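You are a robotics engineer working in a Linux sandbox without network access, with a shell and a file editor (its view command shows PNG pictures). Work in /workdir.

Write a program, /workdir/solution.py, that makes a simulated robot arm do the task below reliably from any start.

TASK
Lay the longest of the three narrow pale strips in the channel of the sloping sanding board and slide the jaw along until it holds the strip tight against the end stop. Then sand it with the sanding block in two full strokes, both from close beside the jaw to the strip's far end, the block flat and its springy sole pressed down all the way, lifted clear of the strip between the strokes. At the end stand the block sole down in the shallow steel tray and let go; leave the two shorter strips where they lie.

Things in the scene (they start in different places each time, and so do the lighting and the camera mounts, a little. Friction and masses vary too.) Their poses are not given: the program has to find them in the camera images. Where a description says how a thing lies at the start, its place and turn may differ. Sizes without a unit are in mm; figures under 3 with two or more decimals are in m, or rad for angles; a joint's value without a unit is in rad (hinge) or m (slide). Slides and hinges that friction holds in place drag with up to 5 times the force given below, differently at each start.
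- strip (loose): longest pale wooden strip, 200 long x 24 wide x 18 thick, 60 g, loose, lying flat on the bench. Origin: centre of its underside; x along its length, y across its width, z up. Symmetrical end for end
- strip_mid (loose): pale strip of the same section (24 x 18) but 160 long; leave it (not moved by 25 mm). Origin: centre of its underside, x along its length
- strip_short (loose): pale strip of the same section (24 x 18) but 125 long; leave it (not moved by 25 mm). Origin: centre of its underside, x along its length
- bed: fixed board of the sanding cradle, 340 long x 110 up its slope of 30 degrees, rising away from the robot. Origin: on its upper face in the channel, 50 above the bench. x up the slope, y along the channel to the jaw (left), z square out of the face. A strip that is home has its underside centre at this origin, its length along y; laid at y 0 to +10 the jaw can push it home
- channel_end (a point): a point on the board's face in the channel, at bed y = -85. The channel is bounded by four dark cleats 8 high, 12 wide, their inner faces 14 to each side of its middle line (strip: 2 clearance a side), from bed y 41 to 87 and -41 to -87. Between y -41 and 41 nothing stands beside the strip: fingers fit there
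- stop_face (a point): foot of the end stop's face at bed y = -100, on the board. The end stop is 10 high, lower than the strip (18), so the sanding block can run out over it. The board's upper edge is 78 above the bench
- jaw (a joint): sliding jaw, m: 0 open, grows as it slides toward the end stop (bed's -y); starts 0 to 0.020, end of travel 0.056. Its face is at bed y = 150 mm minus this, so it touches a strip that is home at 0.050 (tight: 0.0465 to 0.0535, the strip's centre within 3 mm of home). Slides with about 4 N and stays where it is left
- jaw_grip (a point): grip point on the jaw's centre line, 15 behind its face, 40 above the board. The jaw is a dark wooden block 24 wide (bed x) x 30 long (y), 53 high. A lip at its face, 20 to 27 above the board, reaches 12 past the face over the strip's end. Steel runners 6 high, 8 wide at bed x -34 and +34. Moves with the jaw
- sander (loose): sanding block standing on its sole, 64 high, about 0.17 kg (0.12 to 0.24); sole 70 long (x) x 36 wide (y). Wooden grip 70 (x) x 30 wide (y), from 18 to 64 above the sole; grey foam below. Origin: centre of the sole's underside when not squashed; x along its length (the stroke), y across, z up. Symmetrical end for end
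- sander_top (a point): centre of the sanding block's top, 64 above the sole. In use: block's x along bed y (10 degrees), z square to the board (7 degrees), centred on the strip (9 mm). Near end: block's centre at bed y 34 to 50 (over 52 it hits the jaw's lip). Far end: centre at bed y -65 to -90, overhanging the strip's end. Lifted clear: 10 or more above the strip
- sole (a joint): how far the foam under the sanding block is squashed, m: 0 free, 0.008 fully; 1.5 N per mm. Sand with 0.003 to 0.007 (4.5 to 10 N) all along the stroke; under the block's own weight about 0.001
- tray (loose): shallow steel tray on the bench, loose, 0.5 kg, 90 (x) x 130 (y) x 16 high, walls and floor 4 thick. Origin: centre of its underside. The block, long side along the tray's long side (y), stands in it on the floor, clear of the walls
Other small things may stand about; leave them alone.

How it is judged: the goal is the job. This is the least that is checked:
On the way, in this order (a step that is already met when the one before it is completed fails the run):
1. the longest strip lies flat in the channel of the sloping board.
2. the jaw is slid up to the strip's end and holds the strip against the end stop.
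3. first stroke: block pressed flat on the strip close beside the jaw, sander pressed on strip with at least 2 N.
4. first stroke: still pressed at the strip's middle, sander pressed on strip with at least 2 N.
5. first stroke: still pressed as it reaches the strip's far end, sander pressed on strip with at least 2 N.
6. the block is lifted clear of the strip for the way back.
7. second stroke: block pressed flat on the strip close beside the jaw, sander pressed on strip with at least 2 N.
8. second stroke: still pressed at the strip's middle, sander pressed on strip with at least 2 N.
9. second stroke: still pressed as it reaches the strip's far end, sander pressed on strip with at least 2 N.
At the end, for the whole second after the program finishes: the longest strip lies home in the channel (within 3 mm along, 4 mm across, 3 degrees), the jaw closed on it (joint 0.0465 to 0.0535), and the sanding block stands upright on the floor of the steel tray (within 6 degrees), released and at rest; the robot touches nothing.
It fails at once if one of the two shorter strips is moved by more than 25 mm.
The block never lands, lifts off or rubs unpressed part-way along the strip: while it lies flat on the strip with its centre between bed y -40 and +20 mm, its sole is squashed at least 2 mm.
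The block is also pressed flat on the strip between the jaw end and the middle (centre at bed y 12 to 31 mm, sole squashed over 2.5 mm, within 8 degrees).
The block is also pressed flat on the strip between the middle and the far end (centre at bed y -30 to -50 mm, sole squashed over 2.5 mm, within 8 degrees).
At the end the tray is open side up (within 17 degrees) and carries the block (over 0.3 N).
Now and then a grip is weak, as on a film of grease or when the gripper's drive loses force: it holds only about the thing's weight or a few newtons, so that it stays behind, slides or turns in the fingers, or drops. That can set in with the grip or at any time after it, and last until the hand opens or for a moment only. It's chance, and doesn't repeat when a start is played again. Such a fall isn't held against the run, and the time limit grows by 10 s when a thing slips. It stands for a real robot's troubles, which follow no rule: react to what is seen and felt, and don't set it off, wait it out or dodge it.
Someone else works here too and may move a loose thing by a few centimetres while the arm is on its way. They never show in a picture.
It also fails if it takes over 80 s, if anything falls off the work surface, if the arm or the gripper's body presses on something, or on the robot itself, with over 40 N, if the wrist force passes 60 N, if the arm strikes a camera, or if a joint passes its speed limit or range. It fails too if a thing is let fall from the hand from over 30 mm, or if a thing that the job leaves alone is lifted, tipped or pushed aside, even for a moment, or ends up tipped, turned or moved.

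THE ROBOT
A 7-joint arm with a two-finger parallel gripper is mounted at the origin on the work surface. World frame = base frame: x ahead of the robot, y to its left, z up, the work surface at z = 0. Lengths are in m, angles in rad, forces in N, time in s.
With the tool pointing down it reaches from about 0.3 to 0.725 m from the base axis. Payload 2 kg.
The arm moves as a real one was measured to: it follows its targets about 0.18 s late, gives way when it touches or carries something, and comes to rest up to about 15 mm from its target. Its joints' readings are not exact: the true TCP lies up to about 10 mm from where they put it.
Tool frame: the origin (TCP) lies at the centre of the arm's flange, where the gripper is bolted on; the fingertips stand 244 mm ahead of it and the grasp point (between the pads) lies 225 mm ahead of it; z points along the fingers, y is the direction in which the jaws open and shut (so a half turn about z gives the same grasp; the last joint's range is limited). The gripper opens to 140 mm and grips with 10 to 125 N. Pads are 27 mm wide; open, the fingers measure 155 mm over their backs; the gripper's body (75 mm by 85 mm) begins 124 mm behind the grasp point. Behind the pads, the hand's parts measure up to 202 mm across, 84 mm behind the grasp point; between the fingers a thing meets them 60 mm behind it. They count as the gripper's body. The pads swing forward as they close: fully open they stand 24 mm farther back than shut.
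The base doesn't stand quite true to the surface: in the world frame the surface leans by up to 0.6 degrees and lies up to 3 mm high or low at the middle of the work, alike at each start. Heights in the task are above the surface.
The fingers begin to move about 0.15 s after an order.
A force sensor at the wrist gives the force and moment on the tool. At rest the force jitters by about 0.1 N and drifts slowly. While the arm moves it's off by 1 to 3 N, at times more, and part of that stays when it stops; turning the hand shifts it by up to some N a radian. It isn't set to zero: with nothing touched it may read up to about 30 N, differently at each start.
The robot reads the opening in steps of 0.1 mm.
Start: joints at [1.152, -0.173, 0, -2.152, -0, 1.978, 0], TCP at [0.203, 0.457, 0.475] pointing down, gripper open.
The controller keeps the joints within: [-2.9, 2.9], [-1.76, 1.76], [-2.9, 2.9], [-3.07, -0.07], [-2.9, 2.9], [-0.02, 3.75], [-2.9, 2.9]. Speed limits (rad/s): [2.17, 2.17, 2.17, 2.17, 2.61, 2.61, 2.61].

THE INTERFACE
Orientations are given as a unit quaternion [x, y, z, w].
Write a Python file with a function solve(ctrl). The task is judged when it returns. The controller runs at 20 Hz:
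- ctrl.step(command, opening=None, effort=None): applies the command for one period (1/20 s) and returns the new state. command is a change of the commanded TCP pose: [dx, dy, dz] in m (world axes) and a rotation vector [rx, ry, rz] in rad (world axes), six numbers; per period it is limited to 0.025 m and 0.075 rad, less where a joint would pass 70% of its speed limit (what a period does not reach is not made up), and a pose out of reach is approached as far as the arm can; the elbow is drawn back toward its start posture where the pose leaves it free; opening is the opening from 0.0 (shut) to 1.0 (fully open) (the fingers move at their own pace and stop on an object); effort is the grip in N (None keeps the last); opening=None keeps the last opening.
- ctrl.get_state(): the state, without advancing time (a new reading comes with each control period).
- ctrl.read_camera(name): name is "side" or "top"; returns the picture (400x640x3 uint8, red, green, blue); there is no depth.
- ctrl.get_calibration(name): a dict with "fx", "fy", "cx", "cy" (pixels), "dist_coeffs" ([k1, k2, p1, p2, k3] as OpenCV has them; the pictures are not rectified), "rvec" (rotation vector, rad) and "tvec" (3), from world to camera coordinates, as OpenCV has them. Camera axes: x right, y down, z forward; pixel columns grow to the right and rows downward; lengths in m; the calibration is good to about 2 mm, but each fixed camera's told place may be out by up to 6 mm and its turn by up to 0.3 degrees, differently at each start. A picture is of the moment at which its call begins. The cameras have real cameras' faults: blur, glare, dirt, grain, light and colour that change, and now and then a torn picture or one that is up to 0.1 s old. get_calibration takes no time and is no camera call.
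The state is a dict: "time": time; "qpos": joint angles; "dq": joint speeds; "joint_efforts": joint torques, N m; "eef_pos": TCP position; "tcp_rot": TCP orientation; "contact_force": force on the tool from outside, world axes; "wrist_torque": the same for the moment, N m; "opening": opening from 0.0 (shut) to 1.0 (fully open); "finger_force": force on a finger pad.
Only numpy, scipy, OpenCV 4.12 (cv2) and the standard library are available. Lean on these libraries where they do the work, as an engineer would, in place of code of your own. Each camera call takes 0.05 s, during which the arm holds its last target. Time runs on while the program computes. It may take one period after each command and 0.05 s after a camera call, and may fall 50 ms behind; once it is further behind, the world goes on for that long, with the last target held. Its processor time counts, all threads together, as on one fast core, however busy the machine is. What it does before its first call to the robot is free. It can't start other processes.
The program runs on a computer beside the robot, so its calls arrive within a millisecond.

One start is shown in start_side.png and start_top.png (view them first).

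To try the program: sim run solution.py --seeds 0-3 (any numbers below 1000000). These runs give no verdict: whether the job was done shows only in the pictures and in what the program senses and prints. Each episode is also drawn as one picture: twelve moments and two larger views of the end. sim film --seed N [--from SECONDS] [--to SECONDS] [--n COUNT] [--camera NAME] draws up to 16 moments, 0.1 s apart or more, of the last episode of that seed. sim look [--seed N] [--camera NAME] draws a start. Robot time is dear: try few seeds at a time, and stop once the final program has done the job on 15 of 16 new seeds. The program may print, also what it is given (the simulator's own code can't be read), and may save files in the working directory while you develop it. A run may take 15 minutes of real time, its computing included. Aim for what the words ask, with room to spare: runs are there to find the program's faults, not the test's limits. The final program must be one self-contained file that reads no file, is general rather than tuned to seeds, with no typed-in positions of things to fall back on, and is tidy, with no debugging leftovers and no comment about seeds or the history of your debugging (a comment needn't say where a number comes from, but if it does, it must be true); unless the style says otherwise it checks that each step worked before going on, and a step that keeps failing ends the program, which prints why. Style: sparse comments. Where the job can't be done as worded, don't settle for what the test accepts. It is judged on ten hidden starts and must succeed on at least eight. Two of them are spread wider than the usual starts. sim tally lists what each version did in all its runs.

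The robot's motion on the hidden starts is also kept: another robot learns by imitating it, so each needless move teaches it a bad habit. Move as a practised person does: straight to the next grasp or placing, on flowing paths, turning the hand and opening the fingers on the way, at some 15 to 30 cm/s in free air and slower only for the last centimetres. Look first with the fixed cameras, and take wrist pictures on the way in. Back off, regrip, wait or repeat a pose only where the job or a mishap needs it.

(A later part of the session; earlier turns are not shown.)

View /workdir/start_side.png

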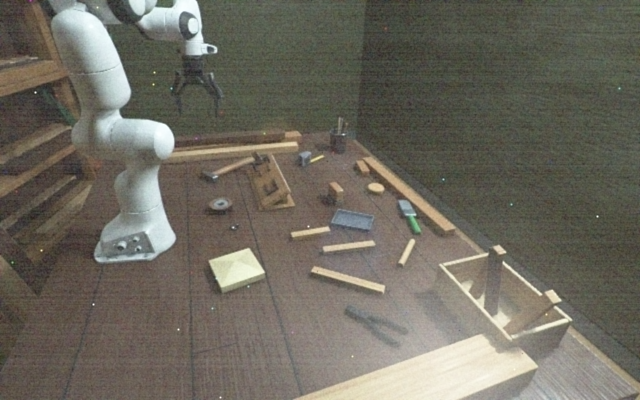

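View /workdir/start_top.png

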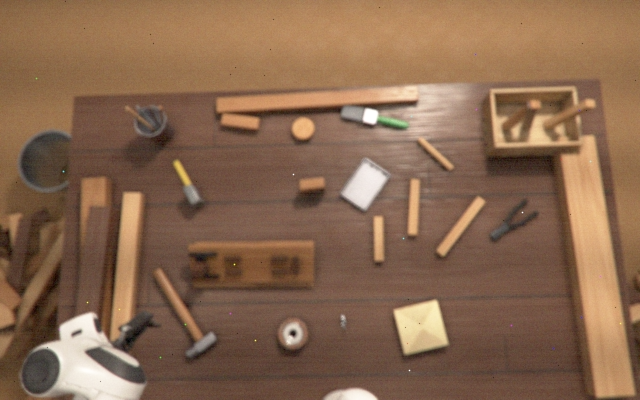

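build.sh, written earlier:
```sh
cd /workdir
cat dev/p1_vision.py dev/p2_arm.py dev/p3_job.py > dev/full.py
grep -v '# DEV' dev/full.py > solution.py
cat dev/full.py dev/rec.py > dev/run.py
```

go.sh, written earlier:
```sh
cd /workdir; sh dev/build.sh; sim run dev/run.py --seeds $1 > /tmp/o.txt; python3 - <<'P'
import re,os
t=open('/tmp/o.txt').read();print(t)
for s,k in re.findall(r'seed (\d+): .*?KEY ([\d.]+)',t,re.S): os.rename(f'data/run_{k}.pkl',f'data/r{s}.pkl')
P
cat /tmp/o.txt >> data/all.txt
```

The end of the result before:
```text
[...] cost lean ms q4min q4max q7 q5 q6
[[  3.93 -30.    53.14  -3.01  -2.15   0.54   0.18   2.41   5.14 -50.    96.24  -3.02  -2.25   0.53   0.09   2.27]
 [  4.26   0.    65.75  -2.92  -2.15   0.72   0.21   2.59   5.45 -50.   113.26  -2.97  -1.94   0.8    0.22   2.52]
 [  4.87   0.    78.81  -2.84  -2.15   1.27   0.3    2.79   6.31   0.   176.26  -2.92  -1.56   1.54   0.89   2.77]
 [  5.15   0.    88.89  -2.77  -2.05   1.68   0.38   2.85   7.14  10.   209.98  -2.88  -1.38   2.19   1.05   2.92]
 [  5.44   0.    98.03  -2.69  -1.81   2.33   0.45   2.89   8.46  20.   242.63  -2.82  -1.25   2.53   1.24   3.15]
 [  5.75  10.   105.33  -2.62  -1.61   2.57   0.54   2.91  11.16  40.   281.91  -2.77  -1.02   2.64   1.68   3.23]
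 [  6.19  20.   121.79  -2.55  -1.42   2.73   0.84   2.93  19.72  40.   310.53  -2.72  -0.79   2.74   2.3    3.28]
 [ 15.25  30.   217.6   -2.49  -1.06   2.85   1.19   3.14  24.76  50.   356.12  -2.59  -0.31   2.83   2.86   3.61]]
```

```bash
cd /workdir && cat dev/p2_arm.py dev/build.sh dev/go.sh dev/rec.py
```

```bash
cd /workdir && cat dev/p3_job.py
```

```bash
cd /workdir && cat dev/p1_vision.py; sim tally
```

```text


# ---------------------------------------------------------------- the arm

PERIOD = 0.05
LINKS = [(0, 0.333, 0), (0, 0, -1), (0, 0.316, 1), (0.0825, 0, 1), (-0.0825, 0.384, -1), (0, 0, 1), (0.088, 0.107, 1)]
LIMITS = np.array([[-2.9, -1.76, -2.9, -3.07, -2.9, -0.02, -2.9], [2.9, 1.76, 2.9, -0.07, 2.9, 3.75, 2.9]])
SPEED_LIMITS = np.repeat([2.17, 2.61], [4, 3])
GRASP = Pose([0, 0, 0.225], np.eye(3))
TIP, HALF_PAD = 0.019, 0.0135
# Response of the arm's own controller, fitted to logged moves.
TOOL_STIFFNESS = np.repeat([400.0, 15.0], 3)
TOOL_DAMPING = np.repeat([40.0, 2.2], 3)
JOINT_STIFFNESS = np.diag([40.0, 30, 50, 25, 35, 25, 10])
DRY_FRICTION = np.array([0.78, 1.1, 0.65, 1.15, 0.92, 0.42, 0.46])
JOINT_DAMPING = np.diag([4.8, 6.9, 8.0, 6.3, 3.9, 2.7, 1.6])
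LUMPED_MASS = {2: 2.0, 3: 3.6, 4: 2.8, 6: 2.7}
ROTOR_INERTIA = np.diag([0.14, 0.14, 0.12, 0.1, 0.11, 0.1, 0.07])
TORQUE_BIAS = np.array([-0.1, 0.7, -0.25, 0.15, 0.1, 0.0, 0.2])
ELBOW_PULL = np.array([0, 0, 0.84, 0, 0.54, 0, 0])
# True joint angles less their readings, from carrying a strip about under the cameras.
JOINT_ERROR = np.array([-1.0, 4.5, 1.2, -4.4, 24.0, -4.6, -16.0]) * 1e-3


def chain(q):
    T, frames = np.eye(4), []
    for (a, d, twist), c, s in zip(LINKS, np.cos(q), np.sin(q)):
        k = 1 - abs(twist)
        T = T @ [[c, -s, 0, a], [s * k, c * k, -twist, -twist * d], [s * twist, c * twist, k, k * d], [0, 0, 0, 1]]
        frames.append(T)
    return np.array(frames)


def jacobian(frames, point, joints=7):
    axes = frames[:, :3, 2] * (np.arange(7) < joints)[:, None]
    return np.r_[np.cross(axes, point - frames[:, :3, 3]).T, axes.T]


def kinematics(q):
    frames = chain(q)
    hand = Pose(frames[6, :3, 3], frames[6, :3, :3]) @ GRASP
    return hand, jacobian(frames, hand.p)


def impedance(q):
    """The arm's inertia, damping and stiffness in joint space, and the flange's Jacobian."""
    frames = chain(q)
    flange = jacobian(frames, frames[6, :3, 3])
    lumps = [np.sqrt(m) * jacobian(frames, frames[i, :3, 3], i + 1)[:3] for i, m in LUMPED_MASS.items()]
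    return (ROTOR_INERTIA + sum(J.T @ J for J in lumps), flange.T * TOOL_DAMPING @ flange + JOINT_DAMPING,
            flange.T * TOOL_STIFFNESS @ flange + JOINT_STIFFNESS, flange)


def coordinates(pose, near_yaw):
    """Position, tilt vector and unwrapped yaw: the space in which moves are interpolated."""
    z = pose.R[:, 2]
    tilt = np.array([-z[1], z[0], 0]) / np.sinc(np.arccos(np.clip(z[2], -1, 1)) / np.pi)
    yaw = Pose(pose.p, turn(-tilt) @ pose.R).yaw
    return np.r_[pose.p, tilt[:2], near_yaw + (yaw - near_yaw + np.pi) % (2 * np.pi) - np.pi]


def pose_at(c):
    return Pose(c[:3], turn([c[3], c[4], 0]) @ turn(c[5] * EZ))


def trace(q, grip, a, b, speed=0.3):
    """Predict a move between two sets of coordinates.

    Returns the joints passed, the least time for each equal part of the way, and the shortfall at its end.
    """
    distance, angle = np.linalg.norm(b[:3] - a[:3]), np.linalg.norm(b[3:] - a[3:])
    count = int(max(distance / 0.07, angle / 0.25)) + 1
    joints, flanges = [], []
    for i, c in enumerate([*np.linspace(a, b, count + 1), b]):
        hand, J = kinematics(q)
        target = pose_at(c) @ grip
        inverse, gap = np.linalg.solve(J @ J.T + 1e-4 * np.eye(6), J).T, hand.to(target)
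        q = q + inverse @ gap - (np.eye(7) - inverse @ J) @ (0.25 * ELBOW_PULL * q * (0 < i <= count))
        joints.append(q)
        flanges.append(target(-GRASP.p))
    times = np.maximum(np.linalg.norm(np.diff(flanges, axis=0), axis=1) / 0.36,
                       (np.abs(np.diff(joints, axis=0)) / (0.52 * SPEED_LIMITS)).max(1))[:-1]
    return np.array(joints), np.maximum(times, max(distance / speed, angle / 1.15, 1e-3) / count), np.linalg.norm(gap[:3])


def ease(s, ramp):
    """Share of a move done at share s of its time: cosine ramps around a steady speed."""
    s = min(max(s, 0.0), 1.0)
    if s > 0.5:
        return 1 - ease(1 - s, ramp)
    return ((s - ramp / np.pi * np.sin(np.pi * s / ramp)) / 2 if s < ramp else s - ramp / 2) / (1 - ramp)


def coast(s):
    return 2 * s if s < 0 else 1 - (1 - min(s, 1.0)) ** 2


class Arm:
    """Moves a carried frame (a thing's origin) along overlapping moves; grip is the hand's pose in that frame."""

    def __init__(self, ctrl, guard):
        self.ctrl, self.guard, self.clock, self.moves = ctrl, guard, 0.0, []
        self.forces = deque(maxlen=6)
        self.read(ctrl.get_state())
        self.command = self.reckoned @ GRASP.inv()
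        self.error, self.integral, self.sliding = np.zeros(6), np.zeros(6), np.zeros(7)
        self.free_integral, self.fading = np.zeros(6), np.zeros(3)
        self.load, self.zero = np.zeros(3), self.forces[-1]
        self.width = self.width_goal = self.opening
        self.finger_speed, self.effort = 0.2, 20
        self.grip = Pose([0, 0, 0], turn(np.pi * EX))
        self.base, self.q_goal = coordinates(self.frame, 0), self.q

    def read(self, state):
        self.q, self.time = np.array(state["qpos"]), state["time"]
        self.reckoned = Pose(state["eef_pos"], Rot.from_quat(state["tcp_rot"]).as_matrix()) @ GRASP
        self.hand = kinematics(self.q + JOINT_ERROR)[0]
        self.opening, self.squeeze = 0.14 * state["opening"], state["finger_force"]
        self.forces.append(np.array(state["contact_force"]))

    @property
    def frame(self):
        return self.hand @ self.grip.inv()

    @property
    def force(self):
        return (self.forces[-1] + self.forces[-2]) / 2 - self.zero

    def tare(self):
        self.zero = np.mean(self.forces, 0)

    def carry(self, grip):
        self.base, self.grip, self.moves = self.as_carried(grip), grip, []

    def as_carried(self, grip):
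        return coordinates(self.hand_at(self.clock) @ grip.inv(), 0)

    def aim(self, clock):
        return self.base + sum(d * profile((clock - start) / span) for start, span, d, profile in self.moves)

    @property
    def left(self):
        return max([start + span - self.clock for start, span, *_ in self.moves] + [0])

    @property
    def goal(self):
        return self.aim(np.inf)

    def go(self, target, blend=0.5, speed=0.3):
        """Queue a move; the share blend of it overlaps the move before, which rounds the corner."""
        goal = self.goal
        change = (coordinates(target, goal[5]) if isinstance(target, Pose) else target) - goal
        joints, times, _ = trace(self.q_goal if self.left > 0 else self.q, self.grip, goal, goal + change, speed)
        times = np.maximum(times, np.convolve(np.pad(times, 1, "edge"), [0.3, 0.4, 0.3], "valid"))
        steady = times.sum()
        span = max(steady + min(0.7, max(steady, 0.25) / 2.5 + 0.3), 3.2 * np.sqrt(np.linalg.norm(change[:3])))
        share = PchipInterpolator(np.r_[0, times.cumsum()] / steady, np.linspace(0, 1, len(times) + 1))
        ramp = min(1 - steady / span, 0.5)
        self.q_goal = joints[-1]
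        self.queue(change, span, lambda s: share(ease(s, ramp)) if 0 < s < 1 else float(s > 0),
                   blend * min(span, self.moves[-1][1] if self.moves else 0, 1.5))

    def queue(self, change, span, profile, overlap):
        self.moves.append((self.clock + max(self.left - overlap, 0), span, change, profile))

    def shift(self, offset, **timing):
        self.go(self.goal + np.r_[offset, 0, 0, 0], **timing)

    def brake(self, span=0.4):
        now = self.aim(self.clock)
        rate = (now - self.aim(self.clock - PERIOD)) / PERIOD
        self.base, self.moves, self.q_goal = now, [(self.clock, span, rate * span / 2, coast)], self.q

    def stay(self, axis=None):
        """Take the place where the hand is, along an axis or altogether, as the target."""
        self.base, self.moves = self.aim(self.clock), []
        keep = np.eye(3) if axis is None else np.outer(axis, axis)
        self.base[:3] += keep @ (self.frame.p - self.base[:3])
        self.integral[:3] -= keep @ self.integral[:3]
        self.error = self.hand.to(self.hand_at(self.clock))

    def hand_at(self, clock):
        return pose_at(self.aim(clock)) @ self.grip

    def fingers(self, width, speed=0.2, effort=None):
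        self.width = min(self.width, self.opening + 0.002) if width < self.opening else max(self.width, self.opening)
        self.width_goal, self.finger_speed, self.effort = width, speed, effort or self.effort

    def tick(self, loose=None, hold=0):
        """One period, before hold periods without a command. The hand is left free along the axis loose.

        The arm is a soft spring, so the target is put ahead by what inertia, friction and load will take.
        """
        error = self.hand.to(self.hand_at(self.clock - 2 * PERIOD))
        if loose is not None:
            self.base[:3] -= 0.3 * loose * (loose @ error[:3])
            error[:3] -= loose * (loose @ error[:3])
        before, target, after = (self.hand_at(self.clock + (k + hold / 2) * PERIOD) for k in (-2, 0, 2))
        self.clock += PERIOD
        J = kinematics(self.q)[1]
        inertia, damping, stiffness, flange = impedance(self.q)
        inverse = np.linalg.pinv(J, 0.01)
        rates = inverse @ before.to(after) / (4 * PERIOD)
        drift = (inverse @ J - np.eye(7)) @ (ELBOW_PULL * self.q)
        acceleration = inverse @ (target.to(after) - before.to(target)) / (2 * PERIOD) ** 2
        self.sliding += 0.5 * (np.tanh((rates + drift + 2.8 * inverse @ error) / 0.01) - self.sliding)
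        self.fading = 0.6 * self.fading
        load = self.load + self.fading
        wrench = np.r_[load, np.cross(self.frame.p - self.hand.p, load)]
        torque = inertia @ acceleration + damping @ rates + DRY_FRICTION * self.sliding - TORQUE_BIAS + J.T @ wrench
        if not self.load.any() and np.linalg.norm(self.force) < 3:
            self.free_integral += 0.1 * (self.integral - self.free_integral)
        bound = np.repeat([0.07, 0.2], 3)
        self.integral = np.clip(self.integral + 3 * PERIOD * error, -bound, bound)
        offset = J @ np.linalg.solve(stiffness, torque) + 0.7 * error + 1.2 * (error - self.error) + self.integral
        self.error = error
        step = self.command.to(target.moved(offset + self.hand.to(self.reckoned)) @ GRASP.inv())
        step /= max(1, np.linalg.norm(step[:3]) / 0.0248, np.linalg.norm(step[3:]) / 0.074,
                    np.abs(np.linalg.pinv(flange, 0.01) @ step / SPEED_LIMITS).max() / (0.66 * PERIOD))
        self.command = self.command.moved(step)
        self.width += np.clip(self.width_goal - self.width, -self.finger_speed * PERIOD, self.finger_speed * PERIOD)
        self.read(self.ctrl.step(step, self.width / 0.14, self.effort))
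        self.guard()

    def run(self, until=0.0):
        while self.left > until + 1e-6:
            self.tick()

    def wait(self, seconds):
        for _ in range(round(seconds / PERIOD)):
            self.tick()

    def photo(self, name):
        image = self.ctrl.read_camera(name)
        self.clock += PERIOD
        self.read(self.ctrl.get_state())
        return image

    def creep(self, direction, reach, speed):
        span = reach / speed + 0.2
        self.queue(np.r_[reach * direction, 0, 0, 0], span, lambda s: ease(s, min(0.2 / span, 0.5)), 0.28)

    def relax(self):
        """Stop pressing on anything."""
        self.fading, self.load, self.integral = self.load, np.zeros(3), self.free_integral.copy()

    def feel(self, direction, reach, force, speed=0.025):
        """Creep on from the queued moves until something resists, and rest against it with about that force."""
        calm = self.clock + self.left + 0.1
        self.creep(direction, reach, speed)
        self.tare()
        while self.left > 0:
            self.tick()
            resistance = -self.force @ direction
            if self.clock < calm and resistance < 4:
                self.tare()
            elif resistance > force and self.error[:3] @ direction > 0.0003:
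                rest = (self.goal[:3] - self.frame.p) @ direction
                self.stay(direction)
                self.load = (force + 1.0) * direction
                for _ in range(3):
                    self.tick(loose=direction)
                if -self.force @ direction > 0.6 * force:
                    self.stay(direction)
                    return True
                self.load = np.zeros(3)
                self.stay(direction)
                self.creep(direction, max(rest, 0.001), speed)
        return False


# ---------------------------------------------------------------- planning

def leaning(lean, flip):
    """The hand across a thing, its wrist leaning toward the thing's +x."""
    return turn(lean * EY) @ turn(flip * np.pi * EZ) @ turn(np.pi * EX)


def grip_on(name, lean, flip=0, along=0.0):
    lowest, middle = {"strip": (0.004, 0.011), "block": (0.026, 0.046)}[name]
    R, height = leaning(lean, flip), lowest + HALF_PAD * abs(np.sin(lean))
    tip = np.array([along - (middle - height) * np.tan(lean), 0, height])
    return Pose(tip - TIP * R[:, 2], R)


def pad_retreat(width):
    """How far the fingertips stand back from where they are when shut."""
    return 0.1 - np.sqrt(0.1 ** 2 - (width / 2 - 0.005) ** 2)


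def walk(q, grip, way):
    """Follow a way of carried-frame coordinates. Returns the last joints and a cost: seconds plus strain."""
    joints, cost = q[None], 0.0
    for a, b in zip(way, way[1:]):
        leg, times, gap = trace(joints[-1], grip, a, b)
        joints, cost = np.r_[joints, leg[1:]], cost + times.sum() + 100 * max(gap - 0.02, 0)
    margin = np.minimum(joints - LIMITS[0], LIMITS[1] - joints)[1:].min(0)
    strain = np.maximum([0.3, 0.3, 0.3, 0.15, 0.3, 0.3, 0.3] - margin, 0)
    stretch = max(joints[:, 3].max() + 1.15, 0)
    return joints[-1], cost + 120 * strain @ strain + 20 * stretch ** 2


def hand_spheres(width):
    side = width / 2
    return np.array([[x, s * y, z, r] for s in (-1, 1) for x, y, z, r in
                     [(x, side + 0.004, z, 0.004) for x in (-0.0095, 0.0095) for z in (0.015, 0.003, -0.012, -0.03)]
                     + [(0, side + 0.014, -0.05, 0.018), (0, side + 0.02, -0.085, 0.022), (0, 0.02, -0.135, 0.042)]])


def clearance(hand, width, obstacles):
    """Least distance from the hand to boxes given as (pose, corners)."""
    spheres, least = hand_spheres(width), np.inf
    for pose, corners in obstacles:
        points = (pose.inv() @ hand)(spheres[:, :3])
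        out = np.maximum(corners.min(0) - points, points - corners.max(0))
        distance = np.linalg.norm(np.maximum(out, 0), axis=1) + np.minimum(out.max(1), 0)
        least = min(least, (distance - spheres[:, 3]).min())
    return least


def raised(c, height):
    return c + np.r_[0, 0, height, 0, 0, 0]


def turns(pose, near_yaw, period=np.pi):
    """The equivalent coordinates of a pose within a turn."""
    c = coordinates(pose, near_yaw)
    options = [c + np.r_[np.zeros(5), k * period] for k in range(-2, 3)]
    return [o for o in options if abs(o[5] - near_yaw) < 1.8 * np.pi]
cd /workdir
cat dev/p1_vision.py dev/p2_arm.py dev/p3_job.py > dev/full.py
grep -v '# DEV' dev/full.py > solution.py
cat dev/full.py dev/rec.py > dev/run.py
cd /workdir; sh dev/build.sh; sim run dev/run.py --seeds $1 > /tmp/o.txt; python3 - <<'P'
import re,os
t=open('/tmp/o.txt').read();print(t)
for s,k in re.findall(r'seed (\d+): .*?KEY ([\d.]+)',t,re.S): os.rename(f'data/run_{k}.pkl',f'data/r{s}.pkl')
P
cat /tmp/o.txt >> data/all.txt

_solve = solve
def solve(ctrl):
    import pickle, traceback
    class Rec:
        def __init__(s): s.log=[]; s.cal={n:ctrl.get_calibration(n) for n in('top','side')}; s.key='%.4f'%s.cal['top']['tvec'][2]; s.job=None; s.n=0
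        def get_calibration(s,n): return s.cal[n]
        def get_state(s):
            r=ctrl.get_state(); s.log.append(('state',r)); return r
        def read_camera(s,n):
            r=ctrl.read_camera(n); s.log.append(('cam',r,n)); return r
        def step(s,c,o=None,e=None):
            r=ctrl.step(c,o,e); j=REG[0]; a=j.arm
            x=None
            if hasattr(j,'poses'):
                B=j.place('bed'); x=np.r_[B.inv()(a.frame.p),B.R.T@(r['contact_force']-a.zero),a.error,B.R.T@turn_between(B.R@ALONG_CHANNEL,a.frame.R)]
            s.log.append(('step',r,c,o,e,x)); s.n+=1
            if s.n%1==0: s.flush()
            return r
        def flush(s):
            for l in s.log: pickle.dump(l,s.f)
            s.log=[]; s.f.flush()
    REG=[]
    init=Job.__init__
    def spy(self,c): REG.append(self); init(self,c)
    Job.__init__=spy
    r=Rec(); r.f=open('data/run_%s.pkl'%r.key,'wb'); pickle.dump(r.cal,r.f); print('KEY',r.key)
    try: _solve(r)
    except Exception: print(traceback.format_exc())
    r.read_camera('top'); r.read_camera('side'); r.flush()
```

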